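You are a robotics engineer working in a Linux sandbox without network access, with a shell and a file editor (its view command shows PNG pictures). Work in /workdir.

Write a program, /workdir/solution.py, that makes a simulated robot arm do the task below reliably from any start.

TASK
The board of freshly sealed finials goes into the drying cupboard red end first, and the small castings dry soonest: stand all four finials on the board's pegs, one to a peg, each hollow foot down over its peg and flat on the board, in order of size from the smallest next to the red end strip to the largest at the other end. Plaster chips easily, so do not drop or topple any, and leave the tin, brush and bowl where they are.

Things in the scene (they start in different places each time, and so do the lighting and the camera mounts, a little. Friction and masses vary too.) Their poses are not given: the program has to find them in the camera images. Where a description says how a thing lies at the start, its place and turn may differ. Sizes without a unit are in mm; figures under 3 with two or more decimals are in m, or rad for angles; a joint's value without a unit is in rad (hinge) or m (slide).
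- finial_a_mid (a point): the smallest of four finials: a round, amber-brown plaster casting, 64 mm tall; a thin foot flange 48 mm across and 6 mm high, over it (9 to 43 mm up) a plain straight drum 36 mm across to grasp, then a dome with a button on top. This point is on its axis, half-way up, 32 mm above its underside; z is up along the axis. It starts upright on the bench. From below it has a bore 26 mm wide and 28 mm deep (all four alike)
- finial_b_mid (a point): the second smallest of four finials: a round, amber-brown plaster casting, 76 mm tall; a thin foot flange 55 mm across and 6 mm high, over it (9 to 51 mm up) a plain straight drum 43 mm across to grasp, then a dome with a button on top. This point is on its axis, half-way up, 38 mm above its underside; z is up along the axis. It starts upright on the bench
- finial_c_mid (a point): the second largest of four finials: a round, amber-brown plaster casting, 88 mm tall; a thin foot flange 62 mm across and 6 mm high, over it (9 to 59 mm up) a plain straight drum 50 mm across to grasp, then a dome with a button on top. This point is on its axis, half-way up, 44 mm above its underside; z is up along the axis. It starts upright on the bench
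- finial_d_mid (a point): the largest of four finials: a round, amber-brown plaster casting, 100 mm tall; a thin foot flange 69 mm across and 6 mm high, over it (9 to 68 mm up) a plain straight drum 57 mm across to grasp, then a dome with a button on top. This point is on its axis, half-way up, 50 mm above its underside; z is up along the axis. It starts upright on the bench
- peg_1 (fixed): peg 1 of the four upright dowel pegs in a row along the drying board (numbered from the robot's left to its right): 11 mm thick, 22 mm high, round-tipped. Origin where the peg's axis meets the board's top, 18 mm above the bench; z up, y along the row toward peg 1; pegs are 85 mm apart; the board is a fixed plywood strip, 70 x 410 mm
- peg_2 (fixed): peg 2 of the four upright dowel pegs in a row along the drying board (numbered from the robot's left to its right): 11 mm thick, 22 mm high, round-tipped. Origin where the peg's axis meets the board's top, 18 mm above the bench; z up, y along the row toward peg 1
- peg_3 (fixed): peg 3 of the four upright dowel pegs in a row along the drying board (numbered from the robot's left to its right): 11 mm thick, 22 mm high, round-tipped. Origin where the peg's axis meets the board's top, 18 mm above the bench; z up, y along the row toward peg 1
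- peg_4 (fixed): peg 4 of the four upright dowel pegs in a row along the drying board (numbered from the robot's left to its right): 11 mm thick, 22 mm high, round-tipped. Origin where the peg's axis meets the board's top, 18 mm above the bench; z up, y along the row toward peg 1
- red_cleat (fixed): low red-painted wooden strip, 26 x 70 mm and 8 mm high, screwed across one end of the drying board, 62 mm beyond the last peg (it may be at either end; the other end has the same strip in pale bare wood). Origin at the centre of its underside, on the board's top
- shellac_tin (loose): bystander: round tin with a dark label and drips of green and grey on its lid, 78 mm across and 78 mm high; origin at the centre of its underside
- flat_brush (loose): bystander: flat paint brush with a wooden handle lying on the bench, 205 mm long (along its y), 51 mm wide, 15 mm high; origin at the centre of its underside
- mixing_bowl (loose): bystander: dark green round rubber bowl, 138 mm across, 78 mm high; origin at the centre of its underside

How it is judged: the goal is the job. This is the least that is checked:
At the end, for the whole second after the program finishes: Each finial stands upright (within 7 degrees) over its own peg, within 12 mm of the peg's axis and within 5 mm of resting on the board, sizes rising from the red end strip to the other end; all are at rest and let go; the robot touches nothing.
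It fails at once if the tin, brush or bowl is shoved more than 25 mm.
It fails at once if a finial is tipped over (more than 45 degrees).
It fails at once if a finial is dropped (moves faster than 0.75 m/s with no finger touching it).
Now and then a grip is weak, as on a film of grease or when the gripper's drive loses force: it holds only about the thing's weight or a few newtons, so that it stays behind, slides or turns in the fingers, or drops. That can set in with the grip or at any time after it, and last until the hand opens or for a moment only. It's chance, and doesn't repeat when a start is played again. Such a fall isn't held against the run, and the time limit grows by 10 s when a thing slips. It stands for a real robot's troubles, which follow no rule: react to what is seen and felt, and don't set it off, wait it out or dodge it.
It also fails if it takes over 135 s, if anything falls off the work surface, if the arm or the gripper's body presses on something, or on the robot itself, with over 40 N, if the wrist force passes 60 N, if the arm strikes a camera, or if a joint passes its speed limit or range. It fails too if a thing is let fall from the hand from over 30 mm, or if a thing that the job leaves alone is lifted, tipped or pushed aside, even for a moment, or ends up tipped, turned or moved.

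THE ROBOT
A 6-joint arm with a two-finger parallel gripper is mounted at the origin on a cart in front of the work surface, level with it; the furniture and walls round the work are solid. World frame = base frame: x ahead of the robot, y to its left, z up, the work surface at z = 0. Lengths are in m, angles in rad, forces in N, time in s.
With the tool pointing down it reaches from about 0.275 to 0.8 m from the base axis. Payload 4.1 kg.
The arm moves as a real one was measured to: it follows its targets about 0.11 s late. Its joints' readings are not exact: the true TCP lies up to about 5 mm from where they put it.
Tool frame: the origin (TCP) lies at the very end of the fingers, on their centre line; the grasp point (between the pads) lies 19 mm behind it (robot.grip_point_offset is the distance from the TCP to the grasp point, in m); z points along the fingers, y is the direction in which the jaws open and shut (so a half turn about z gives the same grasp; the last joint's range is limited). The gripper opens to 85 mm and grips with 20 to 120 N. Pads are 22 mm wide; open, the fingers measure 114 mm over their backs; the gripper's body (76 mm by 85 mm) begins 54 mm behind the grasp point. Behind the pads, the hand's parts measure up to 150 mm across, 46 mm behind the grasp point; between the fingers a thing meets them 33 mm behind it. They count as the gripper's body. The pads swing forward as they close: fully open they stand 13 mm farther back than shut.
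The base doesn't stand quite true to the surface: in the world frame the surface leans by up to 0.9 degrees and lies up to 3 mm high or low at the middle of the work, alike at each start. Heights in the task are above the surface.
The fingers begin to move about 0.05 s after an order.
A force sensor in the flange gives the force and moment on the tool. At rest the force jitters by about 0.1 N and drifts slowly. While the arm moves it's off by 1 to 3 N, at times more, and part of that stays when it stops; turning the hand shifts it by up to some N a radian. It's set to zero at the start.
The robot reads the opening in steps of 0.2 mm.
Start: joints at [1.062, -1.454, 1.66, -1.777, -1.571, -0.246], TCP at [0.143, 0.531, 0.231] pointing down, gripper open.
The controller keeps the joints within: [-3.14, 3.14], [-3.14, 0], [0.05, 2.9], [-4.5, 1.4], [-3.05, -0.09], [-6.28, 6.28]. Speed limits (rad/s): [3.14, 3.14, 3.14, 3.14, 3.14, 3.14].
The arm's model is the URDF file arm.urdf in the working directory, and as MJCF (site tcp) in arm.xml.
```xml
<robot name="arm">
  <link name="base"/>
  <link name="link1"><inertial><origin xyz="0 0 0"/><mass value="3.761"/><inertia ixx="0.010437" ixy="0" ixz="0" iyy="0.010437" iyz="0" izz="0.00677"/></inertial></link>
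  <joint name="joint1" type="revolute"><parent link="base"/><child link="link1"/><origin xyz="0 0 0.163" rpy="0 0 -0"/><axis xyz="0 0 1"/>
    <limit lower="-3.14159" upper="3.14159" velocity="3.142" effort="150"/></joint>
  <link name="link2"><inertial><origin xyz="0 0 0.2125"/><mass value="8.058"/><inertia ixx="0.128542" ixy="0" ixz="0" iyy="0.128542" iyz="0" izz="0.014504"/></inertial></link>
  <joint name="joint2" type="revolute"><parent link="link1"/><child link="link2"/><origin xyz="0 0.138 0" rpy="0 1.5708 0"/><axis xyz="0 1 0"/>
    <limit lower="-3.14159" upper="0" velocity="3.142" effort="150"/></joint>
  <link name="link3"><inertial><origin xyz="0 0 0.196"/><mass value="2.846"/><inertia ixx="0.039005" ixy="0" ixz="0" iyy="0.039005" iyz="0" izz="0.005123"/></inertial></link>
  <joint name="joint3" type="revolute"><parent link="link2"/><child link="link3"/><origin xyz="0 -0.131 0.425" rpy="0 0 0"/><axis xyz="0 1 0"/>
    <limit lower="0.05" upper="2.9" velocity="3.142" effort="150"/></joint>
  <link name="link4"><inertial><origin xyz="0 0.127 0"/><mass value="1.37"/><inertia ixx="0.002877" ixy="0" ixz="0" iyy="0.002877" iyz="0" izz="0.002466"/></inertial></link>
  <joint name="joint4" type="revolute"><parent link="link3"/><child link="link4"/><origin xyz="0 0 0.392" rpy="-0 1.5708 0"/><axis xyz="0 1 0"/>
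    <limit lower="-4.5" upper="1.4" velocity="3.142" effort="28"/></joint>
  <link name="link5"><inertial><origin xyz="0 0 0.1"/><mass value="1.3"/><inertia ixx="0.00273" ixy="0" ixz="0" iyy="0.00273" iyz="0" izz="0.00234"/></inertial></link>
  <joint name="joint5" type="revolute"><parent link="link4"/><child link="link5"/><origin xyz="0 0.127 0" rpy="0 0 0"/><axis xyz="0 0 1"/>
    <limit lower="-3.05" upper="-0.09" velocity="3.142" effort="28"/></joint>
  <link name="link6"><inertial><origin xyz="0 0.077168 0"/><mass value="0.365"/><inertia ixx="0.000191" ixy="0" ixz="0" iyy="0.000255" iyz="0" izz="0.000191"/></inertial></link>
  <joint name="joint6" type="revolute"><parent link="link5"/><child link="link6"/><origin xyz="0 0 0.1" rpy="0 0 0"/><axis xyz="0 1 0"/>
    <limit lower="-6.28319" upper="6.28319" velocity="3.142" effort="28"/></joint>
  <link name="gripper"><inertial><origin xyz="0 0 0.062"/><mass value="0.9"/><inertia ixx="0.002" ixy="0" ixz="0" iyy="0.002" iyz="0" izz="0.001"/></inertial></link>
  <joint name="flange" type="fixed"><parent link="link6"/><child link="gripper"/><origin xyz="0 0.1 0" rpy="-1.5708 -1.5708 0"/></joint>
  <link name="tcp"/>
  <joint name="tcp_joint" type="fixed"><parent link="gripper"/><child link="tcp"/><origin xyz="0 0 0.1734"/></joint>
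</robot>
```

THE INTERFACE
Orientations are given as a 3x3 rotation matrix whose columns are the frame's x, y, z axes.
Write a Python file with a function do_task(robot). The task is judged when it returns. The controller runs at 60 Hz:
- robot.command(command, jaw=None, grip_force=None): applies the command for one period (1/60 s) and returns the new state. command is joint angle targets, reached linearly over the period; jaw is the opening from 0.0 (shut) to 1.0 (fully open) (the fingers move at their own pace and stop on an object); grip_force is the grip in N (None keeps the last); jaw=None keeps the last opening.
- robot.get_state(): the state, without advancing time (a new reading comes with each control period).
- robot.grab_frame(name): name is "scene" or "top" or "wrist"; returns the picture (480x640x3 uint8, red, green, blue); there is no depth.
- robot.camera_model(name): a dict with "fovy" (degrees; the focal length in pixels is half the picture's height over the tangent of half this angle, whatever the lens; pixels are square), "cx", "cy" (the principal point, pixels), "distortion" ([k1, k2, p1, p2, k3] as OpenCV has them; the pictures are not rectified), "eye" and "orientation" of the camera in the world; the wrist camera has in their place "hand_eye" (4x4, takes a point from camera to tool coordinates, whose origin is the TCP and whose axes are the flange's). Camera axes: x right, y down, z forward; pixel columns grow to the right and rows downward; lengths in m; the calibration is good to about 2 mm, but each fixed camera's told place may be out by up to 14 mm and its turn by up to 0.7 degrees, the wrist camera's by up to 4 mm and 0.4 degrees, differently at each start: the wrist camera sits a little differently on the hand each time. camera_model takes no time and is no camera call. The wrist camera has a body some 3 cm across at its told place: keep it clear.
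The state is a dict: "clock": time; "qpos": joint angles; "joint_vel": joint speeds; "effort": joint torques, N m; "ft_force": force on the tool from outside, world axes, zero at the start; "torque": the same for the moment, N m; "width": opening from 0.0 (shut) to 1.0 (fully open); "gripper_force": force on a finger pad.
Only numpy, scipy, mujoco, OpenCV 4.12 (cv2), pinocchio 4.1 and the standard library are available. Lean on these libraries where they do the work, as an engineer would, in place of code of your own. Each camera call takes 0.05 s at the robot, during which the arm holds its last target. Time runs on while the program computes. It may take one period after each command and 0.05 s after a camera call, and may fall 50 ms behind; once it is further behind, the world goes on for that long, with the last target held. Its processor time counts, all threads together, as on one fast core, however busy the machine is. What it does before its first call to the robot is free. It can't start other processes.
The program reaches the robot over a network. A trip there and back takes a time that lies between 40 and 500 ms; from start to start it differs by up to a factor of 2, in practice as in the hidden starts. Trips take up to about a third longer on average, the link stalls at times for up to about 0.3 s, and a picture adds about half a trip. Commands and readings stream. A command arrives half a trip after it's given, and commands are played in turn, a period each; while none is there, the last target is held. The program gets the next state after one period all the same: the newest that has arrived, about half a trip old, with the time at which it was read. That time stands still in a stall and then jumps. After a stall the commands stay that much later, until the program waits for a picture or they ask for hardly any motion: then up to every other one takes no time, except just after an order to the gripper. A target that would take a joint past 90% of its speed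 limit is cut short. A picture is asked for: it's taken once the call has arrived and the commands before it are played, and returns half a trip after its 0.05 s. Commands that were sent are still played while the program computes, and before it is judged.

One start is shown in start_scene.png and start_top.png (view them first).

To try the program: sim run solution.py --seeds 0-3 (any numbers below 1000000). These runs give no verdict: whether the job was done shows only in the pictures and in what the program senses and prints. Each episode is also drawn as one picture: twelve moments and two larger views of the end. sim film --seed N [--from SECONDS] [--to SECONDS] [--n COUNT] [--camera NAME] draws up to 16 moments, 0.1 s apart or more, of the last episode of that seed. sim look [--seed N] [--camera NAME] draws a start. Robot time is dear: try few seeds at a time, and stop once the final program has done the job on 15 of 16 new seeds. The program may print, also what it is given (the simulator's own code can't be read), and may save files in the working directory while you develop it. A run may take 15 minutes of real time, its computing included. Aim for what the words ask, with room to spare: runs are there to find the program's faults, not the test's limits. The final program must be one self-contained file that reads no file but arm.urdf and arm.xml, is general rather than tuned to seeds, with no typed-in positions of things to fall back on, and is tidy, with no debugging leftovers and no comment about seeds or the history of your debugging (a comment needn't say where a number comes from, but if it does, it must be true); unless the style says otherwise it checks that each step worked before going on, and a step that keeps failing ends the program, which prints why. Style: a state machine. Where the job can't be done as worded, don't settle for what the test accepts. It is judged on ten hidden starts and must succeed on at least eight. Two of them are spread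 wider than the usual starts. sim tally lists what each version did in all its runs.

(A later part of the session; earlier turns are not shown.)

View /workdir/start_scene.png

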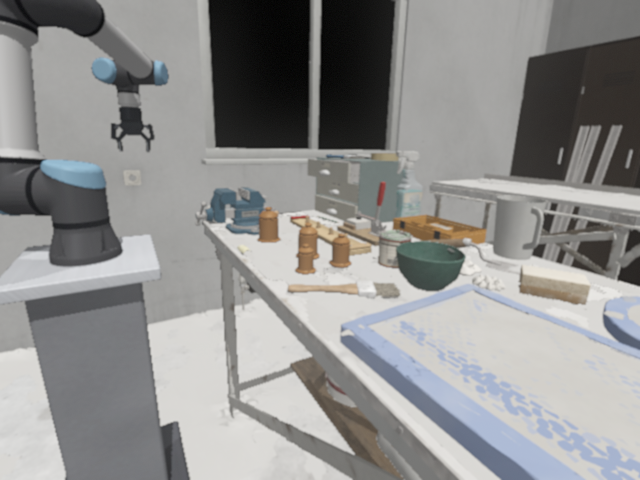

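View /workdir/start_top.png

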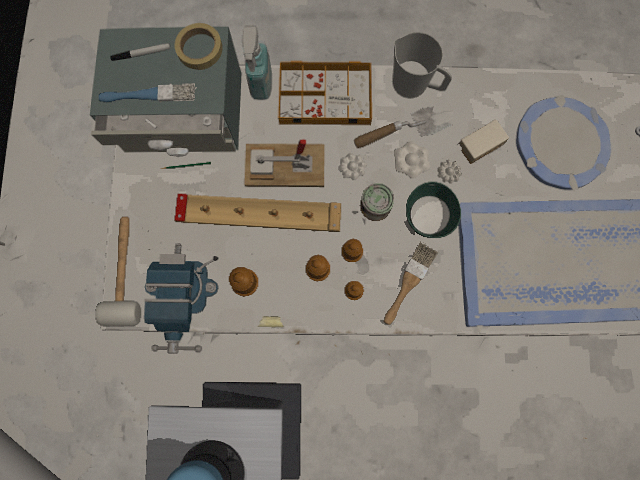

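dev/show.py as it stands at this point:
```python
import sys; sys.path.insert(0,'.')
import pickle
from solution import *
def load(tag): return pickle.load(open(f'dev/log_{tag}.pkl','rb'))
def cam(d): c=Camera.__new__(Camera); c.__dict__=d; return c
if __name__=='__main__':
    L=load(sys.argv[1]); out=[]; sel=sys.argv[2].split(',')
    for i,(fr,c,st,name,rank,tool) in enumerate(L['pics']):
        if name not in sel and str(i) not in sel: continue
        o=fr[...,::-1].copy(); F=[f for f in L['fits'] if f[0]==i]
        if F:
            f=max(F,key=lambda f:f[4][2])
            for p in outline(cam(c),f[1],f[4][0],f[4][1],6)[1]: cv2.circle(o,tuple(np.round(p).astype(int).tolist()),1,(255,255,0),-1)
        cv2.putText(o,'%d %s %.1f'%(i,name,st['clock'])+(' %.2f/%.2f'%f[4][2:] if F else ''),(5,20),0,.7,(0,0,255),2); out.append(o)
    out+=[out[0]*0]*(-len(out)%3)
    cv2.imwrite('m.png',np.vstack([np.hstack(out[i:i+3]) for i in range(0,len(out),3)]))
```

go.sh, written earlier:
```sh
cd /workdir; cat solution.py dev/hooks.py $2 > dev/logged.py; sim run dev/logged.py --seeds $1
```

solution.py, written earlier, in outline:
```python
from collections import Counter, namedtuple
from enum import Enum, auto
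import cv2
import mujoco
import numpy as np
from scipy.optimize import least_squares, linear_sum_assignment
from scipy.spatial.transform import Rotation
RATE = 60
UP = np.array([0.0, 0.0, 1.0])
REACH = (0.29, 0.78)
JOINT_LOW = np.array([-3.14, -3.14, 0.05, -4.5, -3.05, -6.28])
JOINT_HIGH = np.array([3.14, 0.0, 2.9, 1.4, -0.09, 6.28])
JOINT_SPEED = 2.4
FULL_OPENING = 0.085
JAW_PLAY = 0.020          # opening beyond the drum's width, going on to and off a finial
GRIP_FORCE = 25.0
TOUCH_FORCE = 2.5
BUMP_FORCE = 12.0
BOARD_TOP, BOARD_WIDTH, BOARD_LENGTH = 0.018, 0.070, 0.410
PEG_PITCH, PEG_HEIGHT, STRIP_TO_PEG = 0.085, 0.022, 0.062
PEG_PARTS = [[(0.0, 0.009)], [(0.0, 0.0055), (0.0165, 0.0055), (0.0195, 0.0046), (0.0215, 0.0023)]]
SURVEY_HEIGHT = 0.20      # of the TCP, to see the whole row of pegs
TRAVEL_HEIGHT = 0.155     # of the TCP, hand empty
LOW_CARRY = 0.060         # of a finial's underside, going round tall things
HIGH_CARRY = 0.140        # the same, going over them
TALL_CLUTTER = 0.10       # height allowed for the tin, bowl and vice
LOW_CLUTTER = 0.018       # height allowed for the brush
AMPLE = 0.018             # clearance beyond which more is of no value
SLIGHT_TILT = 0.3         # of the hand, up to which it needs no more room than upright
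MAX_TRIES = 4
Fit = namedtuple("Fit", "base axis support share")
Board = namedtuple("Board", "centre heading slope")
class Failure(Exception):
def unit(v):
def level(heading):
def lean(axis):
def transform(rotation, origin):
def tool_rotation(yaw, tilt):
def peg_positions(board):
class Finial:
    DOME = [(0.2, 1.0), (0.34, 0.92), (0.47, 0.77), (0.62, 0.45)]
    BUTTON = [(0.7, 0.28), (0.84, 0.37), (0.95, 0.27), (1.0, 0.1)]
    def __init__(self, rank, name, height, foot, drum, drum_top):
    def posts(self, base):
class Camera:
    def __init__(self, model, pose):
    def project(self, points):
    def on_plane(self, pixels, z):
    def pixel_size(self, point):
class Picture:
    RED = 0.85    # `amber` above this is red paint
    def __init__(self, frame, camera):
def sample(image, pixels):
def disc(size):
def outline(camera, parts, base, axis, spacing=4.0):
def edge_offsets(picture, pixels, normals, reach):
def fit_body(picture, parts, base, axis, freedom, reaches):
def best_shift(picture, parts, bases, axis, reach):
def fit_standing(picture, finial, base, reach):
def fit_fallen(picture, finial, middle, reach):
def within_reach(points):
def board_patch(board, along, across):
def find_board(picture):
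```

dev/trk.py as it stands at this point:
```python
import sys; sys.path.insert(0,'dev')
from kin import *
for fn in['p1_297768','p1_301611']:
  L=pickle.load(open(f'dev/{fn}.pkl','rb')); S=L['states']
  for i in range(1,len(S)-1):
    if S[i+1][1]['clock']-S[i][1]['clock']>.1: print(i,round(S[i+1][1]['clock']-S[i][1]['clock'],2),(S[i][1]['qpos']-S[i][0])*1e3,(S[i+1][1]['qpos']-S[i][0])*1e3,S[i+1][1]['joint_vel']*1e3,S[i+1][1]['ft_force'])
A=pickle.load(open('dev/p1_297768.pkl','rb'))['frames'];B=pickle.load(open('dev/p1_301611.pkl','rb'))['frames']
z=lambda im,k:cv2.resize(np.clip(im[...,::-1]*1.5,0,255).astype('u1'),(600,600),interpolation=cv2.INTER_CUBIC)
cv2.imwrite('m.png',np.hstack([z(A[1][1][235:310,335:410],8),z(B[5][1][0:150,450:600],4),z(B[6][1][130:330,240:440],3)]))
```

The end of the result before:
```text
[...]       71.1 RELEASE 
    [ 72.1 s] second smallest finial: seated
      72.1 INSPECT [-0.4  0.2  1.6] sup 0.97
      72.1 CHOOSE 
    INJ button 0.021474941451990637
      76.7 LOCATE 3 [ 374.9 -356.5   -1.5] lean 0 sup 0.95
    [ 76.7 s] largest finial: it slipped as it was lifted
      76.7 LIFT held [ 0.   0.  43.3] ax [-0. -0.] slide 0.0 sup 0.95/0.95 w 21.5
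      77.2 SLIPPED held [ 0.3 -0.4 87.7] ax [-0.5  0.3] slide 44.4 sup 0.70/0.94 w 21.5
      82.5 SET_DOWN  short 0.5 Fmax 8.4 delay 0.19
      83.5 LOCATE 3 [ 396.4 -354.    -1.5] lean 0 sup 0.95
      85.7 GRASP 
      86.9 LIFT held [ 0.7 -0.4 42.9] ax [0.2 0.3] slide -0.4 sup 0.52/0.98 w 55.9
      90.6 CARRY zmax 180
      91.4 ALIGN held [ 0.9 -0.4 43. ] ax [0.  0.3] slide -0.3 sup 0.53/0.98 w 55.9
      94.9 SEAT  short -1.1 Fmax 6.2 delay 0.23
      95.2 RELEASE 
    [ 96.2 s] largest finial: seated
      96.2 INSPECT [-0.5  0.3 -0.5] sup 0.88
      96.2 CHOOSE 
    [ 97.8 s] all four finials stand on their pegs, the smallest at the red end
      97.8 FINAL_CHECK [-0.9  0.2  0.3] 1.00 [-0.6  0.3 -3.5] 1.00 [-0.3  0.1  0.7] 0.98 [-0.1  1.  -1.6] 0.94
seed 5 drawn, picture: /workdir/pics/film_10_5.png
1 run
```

```bash
cd /workdir; python3 dev/show.py 278482 ALIGN,SLIPPED
cat > dev/inj2.py <<'E'
VERBOSE=True
N=Counter()
def INJECT(j,st,nx):
    a=j.arm
    if st is State.LOCATE and nx is State.GRASP:
        N['g']+=1; f=j.finial
        if N['g']==1:   # lay it on its side
            h=f.height/2+.004
            def P(g,yaw,t): return np.r_[g,yaw,t]+.0187*np.r_[tool_rotation(yaw,t)[:,2],0,0]
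            g=f.base+h*UP; yaw=max(np.radians(np.arange(-165,180,15)),key=lambda y:j.tilted_room([P(g,y,-.85),P(g,y,.8)])-.001*abs(y))
            p=P(g,yaw,-.85); s=p-.06*np.r_[tool_rotation(yaw,-.85)[:,2],0,0]
            a.move([np.r_[s[:2],.155,s[3:]]],.2); j.close_on(p,s)
            a.move([P(g+.1*UP,yaw,-.85),P(g+.1*UP,yaw,.8),P(np.r_[g[:2],f.base[2]+f.radius+.007],yaw,.8)],.1); a.settle(); j.let_go(); print('INJ laid'); nx=State.SEARCH
    return nx
E
bash dev/go.sh 3 dev/inj2.py
```

View /workdir/m.png

```text
seed 3: ran (89.68 s, 1.03 s of it while the program computed)
  peaks (forces smoothed over 0.04 s; joint_speed as a share of its limit): {'wrist_N': 10.57, 'joint_speed': 0.63}
  printed:
    log 305313
      0.1 SURVEY 
      6.3 MEASURE_BOARD [ 604.  -117.9   19. ] slope -10.9
      6.3 CHOOSE 
    INJ laid
      16.8 LOCATE 2 [ 487.7 -111.2   -0.6] lean 0 sup 0.98
      19.6 SEARCH 
      22.2 LOCATE 2 [ 534.  -103.3   30.3] lean 96 sup 0.97
    [ 22.2 s] second largest finial: it is 96 degrees from upright
      27.7 GRASP_FALLEN 
      36.5 SET_DOWN  short -0.7 Fmax 7.8 delay 0.23
      38.4 LOCATE 2 [ 486.7 -101.3   -1.2] lean 0 sup 0.98
      40.6 GRASP 
      41.9 LIFT held [ 0.2  0.6 36.3] ax [ 0.1 -0.4] slide -0.3 sup 0.70/0.97 w 48.8
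      42.8 CARRY zmax 98
      43.5 ALIGN held [ 0.3  0.7 35.7] ax [ 0.5 -0.5] slide -0.9 sup 0.70/0.97 w 48.8
      46.8 SEAT  short 0.2 Fmax 4.9 delay 0.22
      47.1 RELEASE 
    [ 48.1 s] second largest finial: seated
      48.1 INSPECT [-0.5  0.8 -0.3] sup 0.94
      48.1 CHOOSE 
      49.6 LOCATE 0 [ 363.4 -222.7   -1.1] lean 0 sup 0.91
      52.0 GRASP 
      53.2 LIFT held [ 0.8  0.5 21.8] ax [-1.6 -0.5] slide -1.4 sup 0.59/1.00 w 34.8
      55.0 CARRY zmax 84
      55.7 ALIGN held [ 0.9  0.5 21.9] ax [-1.7 -0.6] slide -1.2 sup 0.65/1.00 w 34.8
      58.9 SEAT  short 0.8 Fmax 5.2 delay 0.19
      59.2 RELEASE 
    [ 60.3 s] smallest finial: seated
      60.3 INSPECT [0.1 0.5 1.6] sup 0.94
      60.3 CHOOSE 
      61.6 LOCATE 3 [ 446.5 -254.5   -0.2] lean 0 sup 0.92
      63.7 GRASP 
      64.9 LIFT held [ 0.5  0.8 42.7] ax [ 0.5 -0.4] slide -0.6 sup 0.60/1.00 w 55.8
      67.9 CARRY zmax 184
      68.7 ALIGN held [ 0.6  0.8 42.3] ax [ 0.9 -0.4] slide -1.0 sup 0.56/0.94 w 55.8
      72.4 SEAT  short -0.4 Fmax 5.2 delay 0.25
      72.8 RELEASE 
    [ 74.3 s] largest finial: seated
      74.3 INSPECT [-0.1  0.6 -1.2] sup 0.91
      74.3 CHOOSE 
      76.1 LOCATE 1 [ 580.9 -421.2    4.6] lean 0 sup 0.95
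      78.3 GRASP 
      79.5 LIFT held [ 0.4  0.6 29.9] ax [-0.9 -0.6] slide -0.0 sup 0.69/0.98 w 41.9
      81.3 CARRY zmax 91
      82.1 ALIGN held [ 0.5  0.6 29.6] ax [-0.8 -0.6] slide -0.3 sup 0.68/0.98 w 41.9
      85.6 SEAT  short -0.1 Fmax 8.1 delay 0.21
      85.9 RELEASE 
    [ 87.0 s] second smallest finial: seated
      87.0 INSPECT [-0.6  0.4 -0.7] sup 0.98
      87.0 CHOOSE 
    [ 88.2 s] all four finials stand on their pegs, the smallest at the red end
      88.2 FINAL_CHECK [-0.2  0.6  0.1] 1.00 [-0.6  0.6 -3.2] 0.98 [-0.3  1.   0.4] 0.97 [ 0.1  1.2 -0.8] 0.98
seed 3 drawn, picture: /workdir/pics/film_11_3.png
1 run
```

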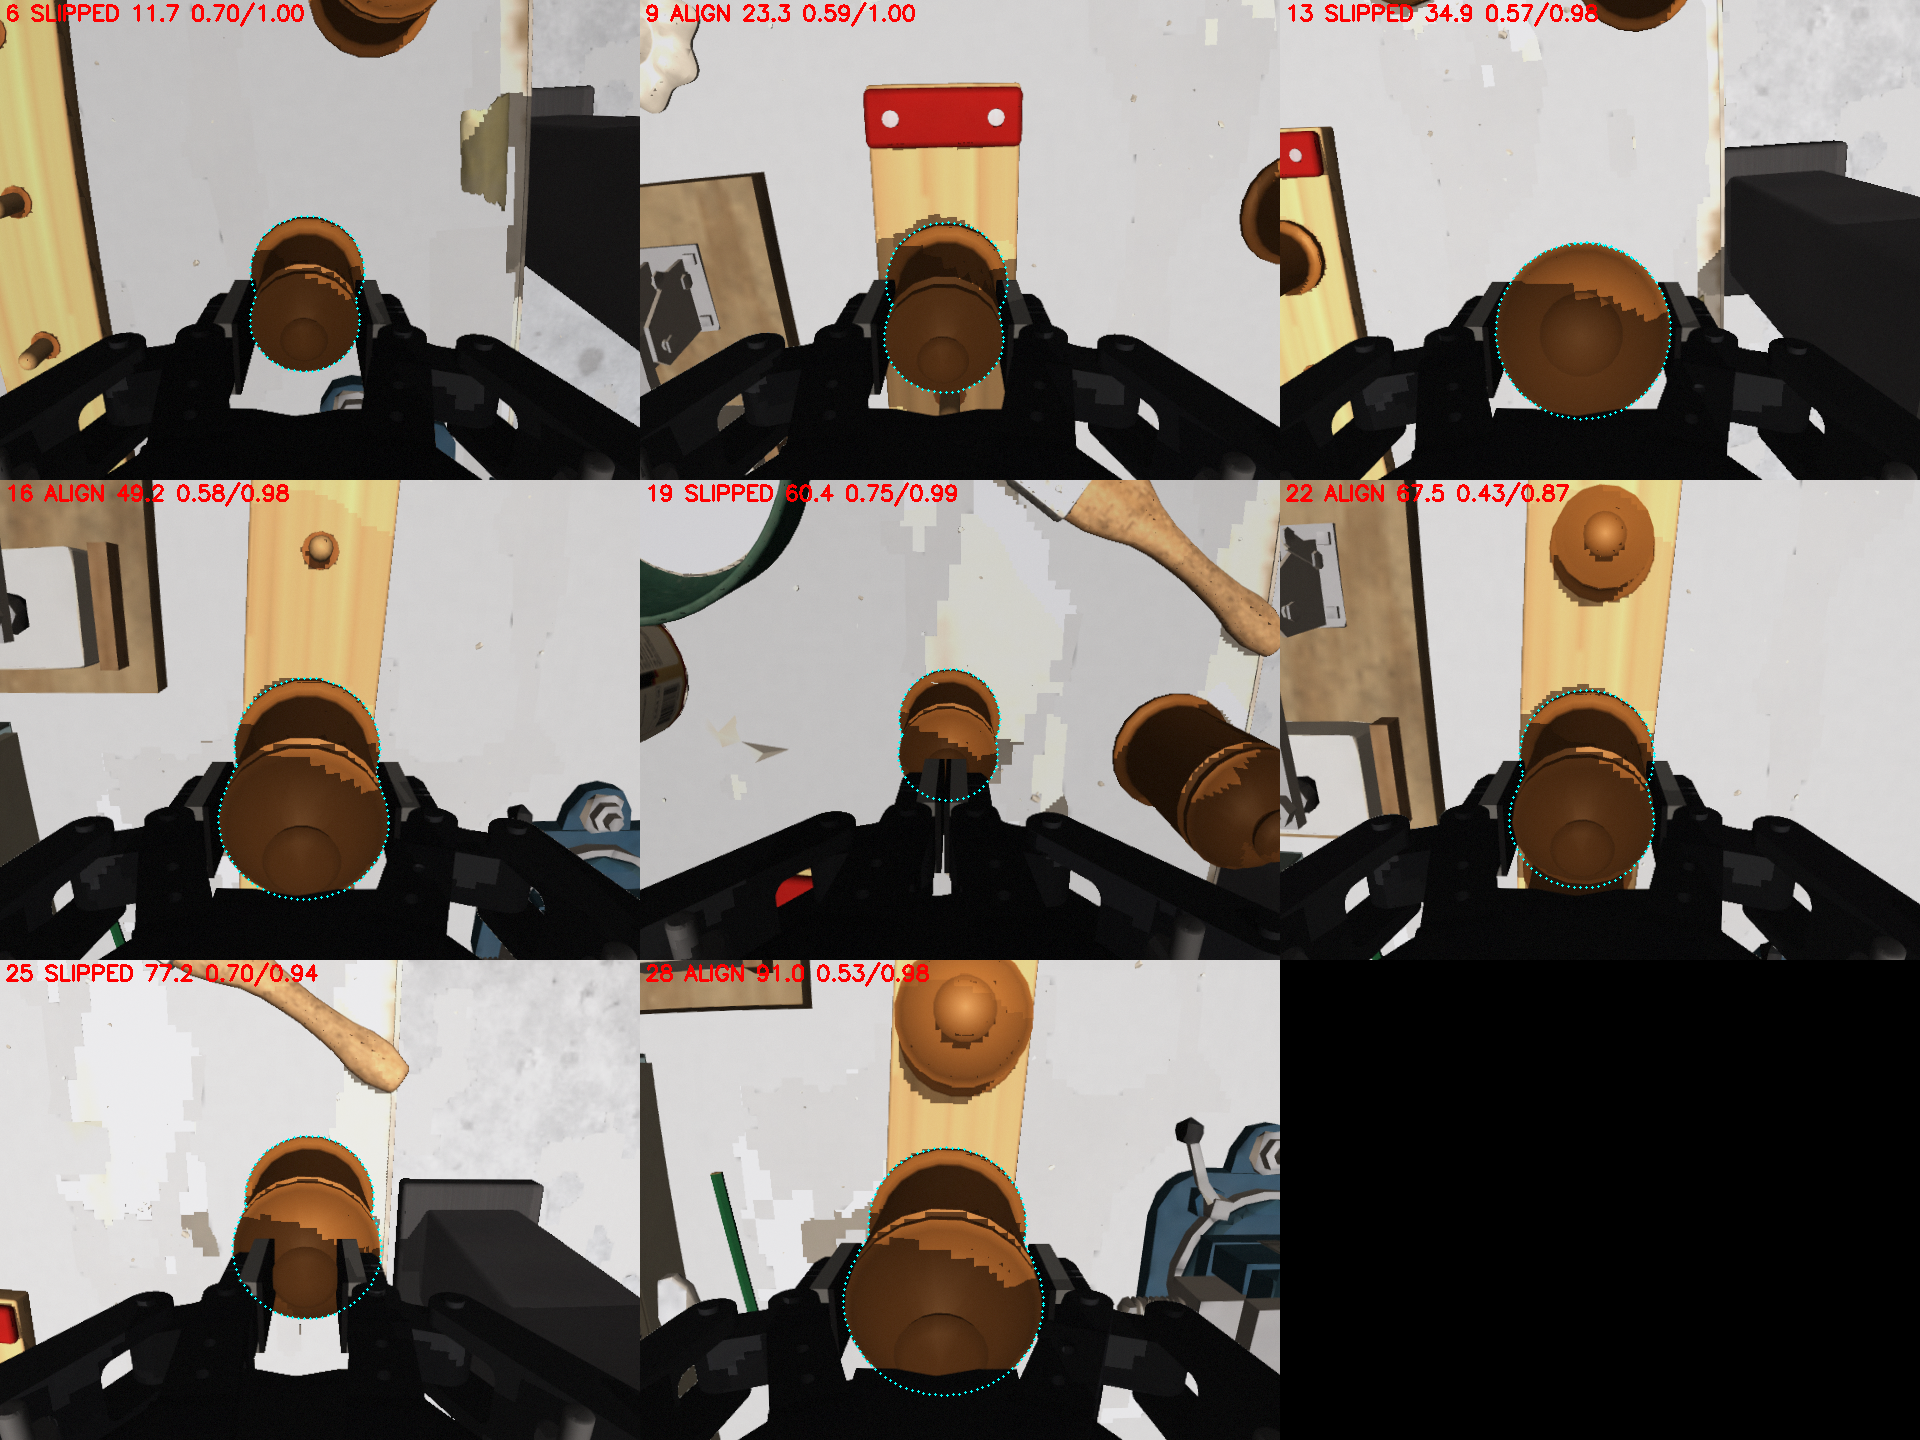

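```bash
cd /workdir; mkdir -p dev/looks; for s in $(seq 100 147); do p=$(sim look --seed $s --camera top | sed 's/picture: //'); cp $p dev/looks/$s.png; done
cat > dev/t5.py <<'E'
import sys,time,glob; sys.path.insert(0,'.')
import pickle
import solution
from solution import *
np.set_printoptions(precision=2,suppress=True,linewidth=170)
L=pickle.load(open(f'dev/p1_297768.pkl','rb'))
class R:
    grip_point_offset=.0187
    def get_state(s): return L['frames'][0][2]
    def camera_model(s,n): return L['models'][n]
    def grab_frame(s,n): return im
out=[]; A=solution.linear_sum_assignment
def lsa(C):
    global CC; r=A(C); CC=np.array(C)[r]**.5; return r
solution.linear_sum_assignment=lsa
for fn in sorted(glob.glob('dev/looks/*')):
    im=cv2.imread(fn)[...,::-1].copy()
    j=Job(R(),mujoco.MjModel.from_xml_path('arm.xml')); st=j.survey()
    P_=j.arm.look_from_above(); cam=P_.camera; o=im[...,::-1].copy()
    P=lambda p:tuple(np.round(cam.project(p)[0]).astype(int).tolist())
    if st is State.MEASURE_BOARD:
      sp=find_amber_spots(P_,5); am=cv2.blur(P_.amber,(7,7)); red=peg_positions(j.board)[0]-.062*level(j.board.heading)
      ms=[outline(cam,f.parts,f.base,UP)[3]>0 for f in j.finials]
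      print(fn[-7:-4],'cost',CC,'amber',np.array([am[P(s)[::-1]] for s in sp]),'max %.2f red %.2f'%(max(P_.amber[m].max() for m in ms),am[P(red)[::-1]]),'r %.2f %.2f'%tuple(f([np.hypot(*x.base[:2]) for x in j.finials]) for f in(min,max)))
      for x,y,r,h in j.clutter:
        if h>.05: o[P([x,y,.6*h])[::-1]]=(0,0,255)
      for f in j.finials: cv2.putText(o,str(f.rank),P(f.base),0,.45,(0,255,255),1)
      for p in peg_positions(j.board): cv2.circle(o,P(p),2,(255,0,0),-1)
    else: print(fn,'FAIL')
    out.append(o[140:340,130:490])
cv2.imwrite('m.png',np.vstack([np.hstack(out[i:i+6]) for i in range(0,len(out),6)]))
E
python3 dev/t5.py
```

View /workdir/m.png

```text
100 cost [0.03 0.02 0.02 0.04] amber [0.31 0.31 0.32 0.31 0.13] max 0.37 red 0.92 r 0.41 0.64
101 cost [0.06 0.04 0.03 0.04] amber [0.4  0.4  0.39 0.39 0.17] max 0.50 red 1.65 r 0.43 0.55
102 cost [0.09 0.04 0.04 0.03] amber [0.31 0.28 0.29 0.2  0.2 ] max 0.36 red 1.07 r 0.41 0.60
103 cost [0.02 0.03 0.02 0.03] amber [0.38 0.38 0.39 0.37 0.15] max 0.48 red 1.66 r 0.44 0.58
104 cost [0.01 0.01 0.02 0.01] amber [0.38 0.37 0.36 0.36 0.16] max 0.45 red 1.61 r 0.42 0.66
105 cost [0.03 0.02 0.04 0.03] amber [0.39 0.38 0.39 0.4  0.15] max 0.59 red 1.71 r 0.51 0.70
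106 cost [0.02 0.01 0.01 0.01] amber [0.38 0.37 0.35 0.35 0.17] max 0.45 red 1.45 r 0.41 0.56
107 cost [0.02 0.02 0.03 0.02] amber [0.39 0.4  0.39 0.41 0.15] max 0.53 red 1.75 r 0.43 0.69
108 cost [0.01 0.02 0.02 0.02] amber [0.37 0.37 0.37 0.38 0.21] max 0.52 red 1.65 r 0.41 0.59
109 cost [0.01 0.01 0.   0.03] amber [0.37 0.37 0.37 0.38 0.22] max 0.47 red 1.61 r 0.46 0.66
110 cost [0.03 0.03 0.03 0.02] amber [0.35 0.37 0.36 0.37 0.17] max 0.61 red 1.63 r 0.41 0.59
111 cost [0.03 0.03 0.02 0.02] amber [0.36 0.36 0.37 0.34 0.17] max 0.43 red 1.51 r 0.41 0.67
112 cost [0.02 0.05 0.02 0.03] amber [0.39 0.38 0.37 0.38 0.21] max 0.51 red 1.68 r 0.42 0.62
113 cost [0.03 0.05 0.05 0.04] amber [0.33 0.33 0.33 0.32 0.15] max 0.37 red 1.16 r 0.43 0.65
114 cost [0.03 0.02 0.02 0.03] amber [0.41 0.41 0.41 0.42 0.15] max 0.59 red 1.77 r 0.44 0.63
[  0.1 s] the top camera doesn't show the board and four finials
dev/looks/115.png FAIL
116 cost [0.02 0.02 0.03 0.02] amber [0.34 0.33 0.34 0.34 0.14] max 0.38 red 1.08 r 0.41 0.59
117 cost [0.03 0.04 0.02 0.05] amber [0.38 0.35 0.35 0.37 0.2 ] max 0.50 red 1.57 r 0.50 0.67
118 cost [0.02 0.03 0.03 0.05] amber [0.4  0.39 0.41 0.4  0.16] max 0.59 red 1.72 r 0.42 0.63
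119 cost [0.06 0.04 0.03 0.02] amber [0.38 0.37 0.36 0.37 0.21] max 0.63 red 1.33 r 0.41 0.60
120 cost [0.03 0.04 0.04 0.05] amber [0.4  0.39 0.39 0.39 0.16] max 0.48 red 1.71 r 0.42 0.55
121 cost [0.03 0.1  0.03 0.05] amber [0.3  0.3  0.3  0.19 0.31] max 0.34 red 0.80 r 0.39 0.59
122 cost [0.09 0.09 0.02 0.02] amber [0.27 0.26 0.2  0.19 0.19] max 0.32 red 0.96 r 0.44 0.60
123 cost [0.02 0.04 0.04 0.03] amber [0.37 0.37 0.36 0.36 0.19] max 0.47 red 1.63 r 0.45 0.59
124 cost [0.01 0.03 0.03 0.03] amber [0.38 0.38 0.37 0.37 0.16] max 0.51 red 1.57 r 0.41 0.67
125 cost [0.02 0.02 0.04 0.03] amber [0.34 0.33 0.34 0.34 0.14] max 0.38 red 1.02 r 0.47 0.68
126 cost [0.04 0.03 0.03 0.03] amber [0.4  0.4  0.39 0.4  0.15] max 0.58 red 1.69 r 0.44 0.54
127 cost [0.03 0.02 0.03 0.03] amber [0.31 0.31 0.32 0.31 0.16] max 0.37 red 1.18 r 0.46 0.66
128 cost [0.03 0.03 0.04 0.02] amber [0.37 0.36 0.36 0.37 0.16] max 0.43 red 1.58 r 0.45 0.63
129 cost [0.02 0.05 0.02 0.02] amber [0.37 0.36 0.38 0.36 0.19] max 0.60 red 1.60 r 0.42 0.60
130 cost [0.01 0.02 0.04 0.04] amber [0.36 0.37 0.36 0.37 0.15] max 0.63 red 1.60 r 0.50 0.63
131 cost [0.02 0.03 0.05 0.04] amber [0.41 0.41 0.42 0.41 0.18] max 0.57 red 1.70 r 0.43 0.65
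132 cost [0.02 0.04 0.02 0.04] amber [0.42 0.42 0.4  0.41 0.24] max 0.58 red 1.77 r 0.50 0.64
133 cost [0.06 0.03 0.04 0.04] amber [0.38 0.35 0.35 0.36 0.21] max 0.44 red 0.88 r 0.42 0.64
134 cost [0.04 0.01 0.04 0.03] amber [0.42 0.42 0.35 0.33 0.28] max 0.49 red 1.51 r 0.45 0.61
135 cost [0.04 0.03 0.05 0.05] amber [0.33 0.31 0.3  0.29 0.16] max 0.38 red 0.91 r 0.43 0.61
136 cost [0.04 0.04 0.04 0.05] amber [0.36 0.25 0.35 0.37 0.15] max 0.42 red 1.56 r 0.43 0.64
137 cost [0.02 0.03 0.02 0.03] amber [0.42 0.42 0.41 0.42 0.15] max 0.55 red 1.77 r 0.45 0.62
[  0.1 s] the top camera doesn't show the board and four finials
dev/looks/138.png FAIL
139 cost [0.01 0.03 0.05 0.04] amber [0.34 0.33 0.34 0.32 0.14] max 0.38 red 0.91 r 0.44 0.63
140 cost [0.04 0.02 0.01 0.03] amber [0.37 0.36 0.36 0.36 0.16] max 0.58 red 1.55 r 0.49 0.67
141 cost [0.04 0.02 0.01 0.02] amber [0.36 0.35 0.36 0.37 0.15] max 0.48 red 1.58 r 0.37 0.50
142 cost [0.02 0.04 0.02 0.02] amber [0.35 0.33 0.35 0.35 0.25] max 0.40 red 1.12 r 0.40 0.61
143 cost [0.04 0.05 0.04 0.03] amber [0.32 0.32 0.32 0.32 0.19] max 0.36 red 1.02 r 0.44 0.69
144 cost [0.05 0.04 0.04 0.03] amber [0.32 0.33 0.33 0.33 0.13] max 0.38 red 1.08 r 0.43 0.63
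145 cost [0.03 0.03 0.05 0.04] amber [0.42 0.4  0.41 0.42 0.15] max 0.64 red 1.73 r 0.43 0.57
146 cost [0.09 0.04 0.04 0.05] amber [0.28 0.24 0.21 0.15 0.26] max 0.35 red 0.99 r 0.47 0.66
147 cost [0.   0.02 0.03 0.03] amber [0.41 0.41 0.42 0.41 0.15] max 0.57 red 1.58 r 0.39 0.59
```

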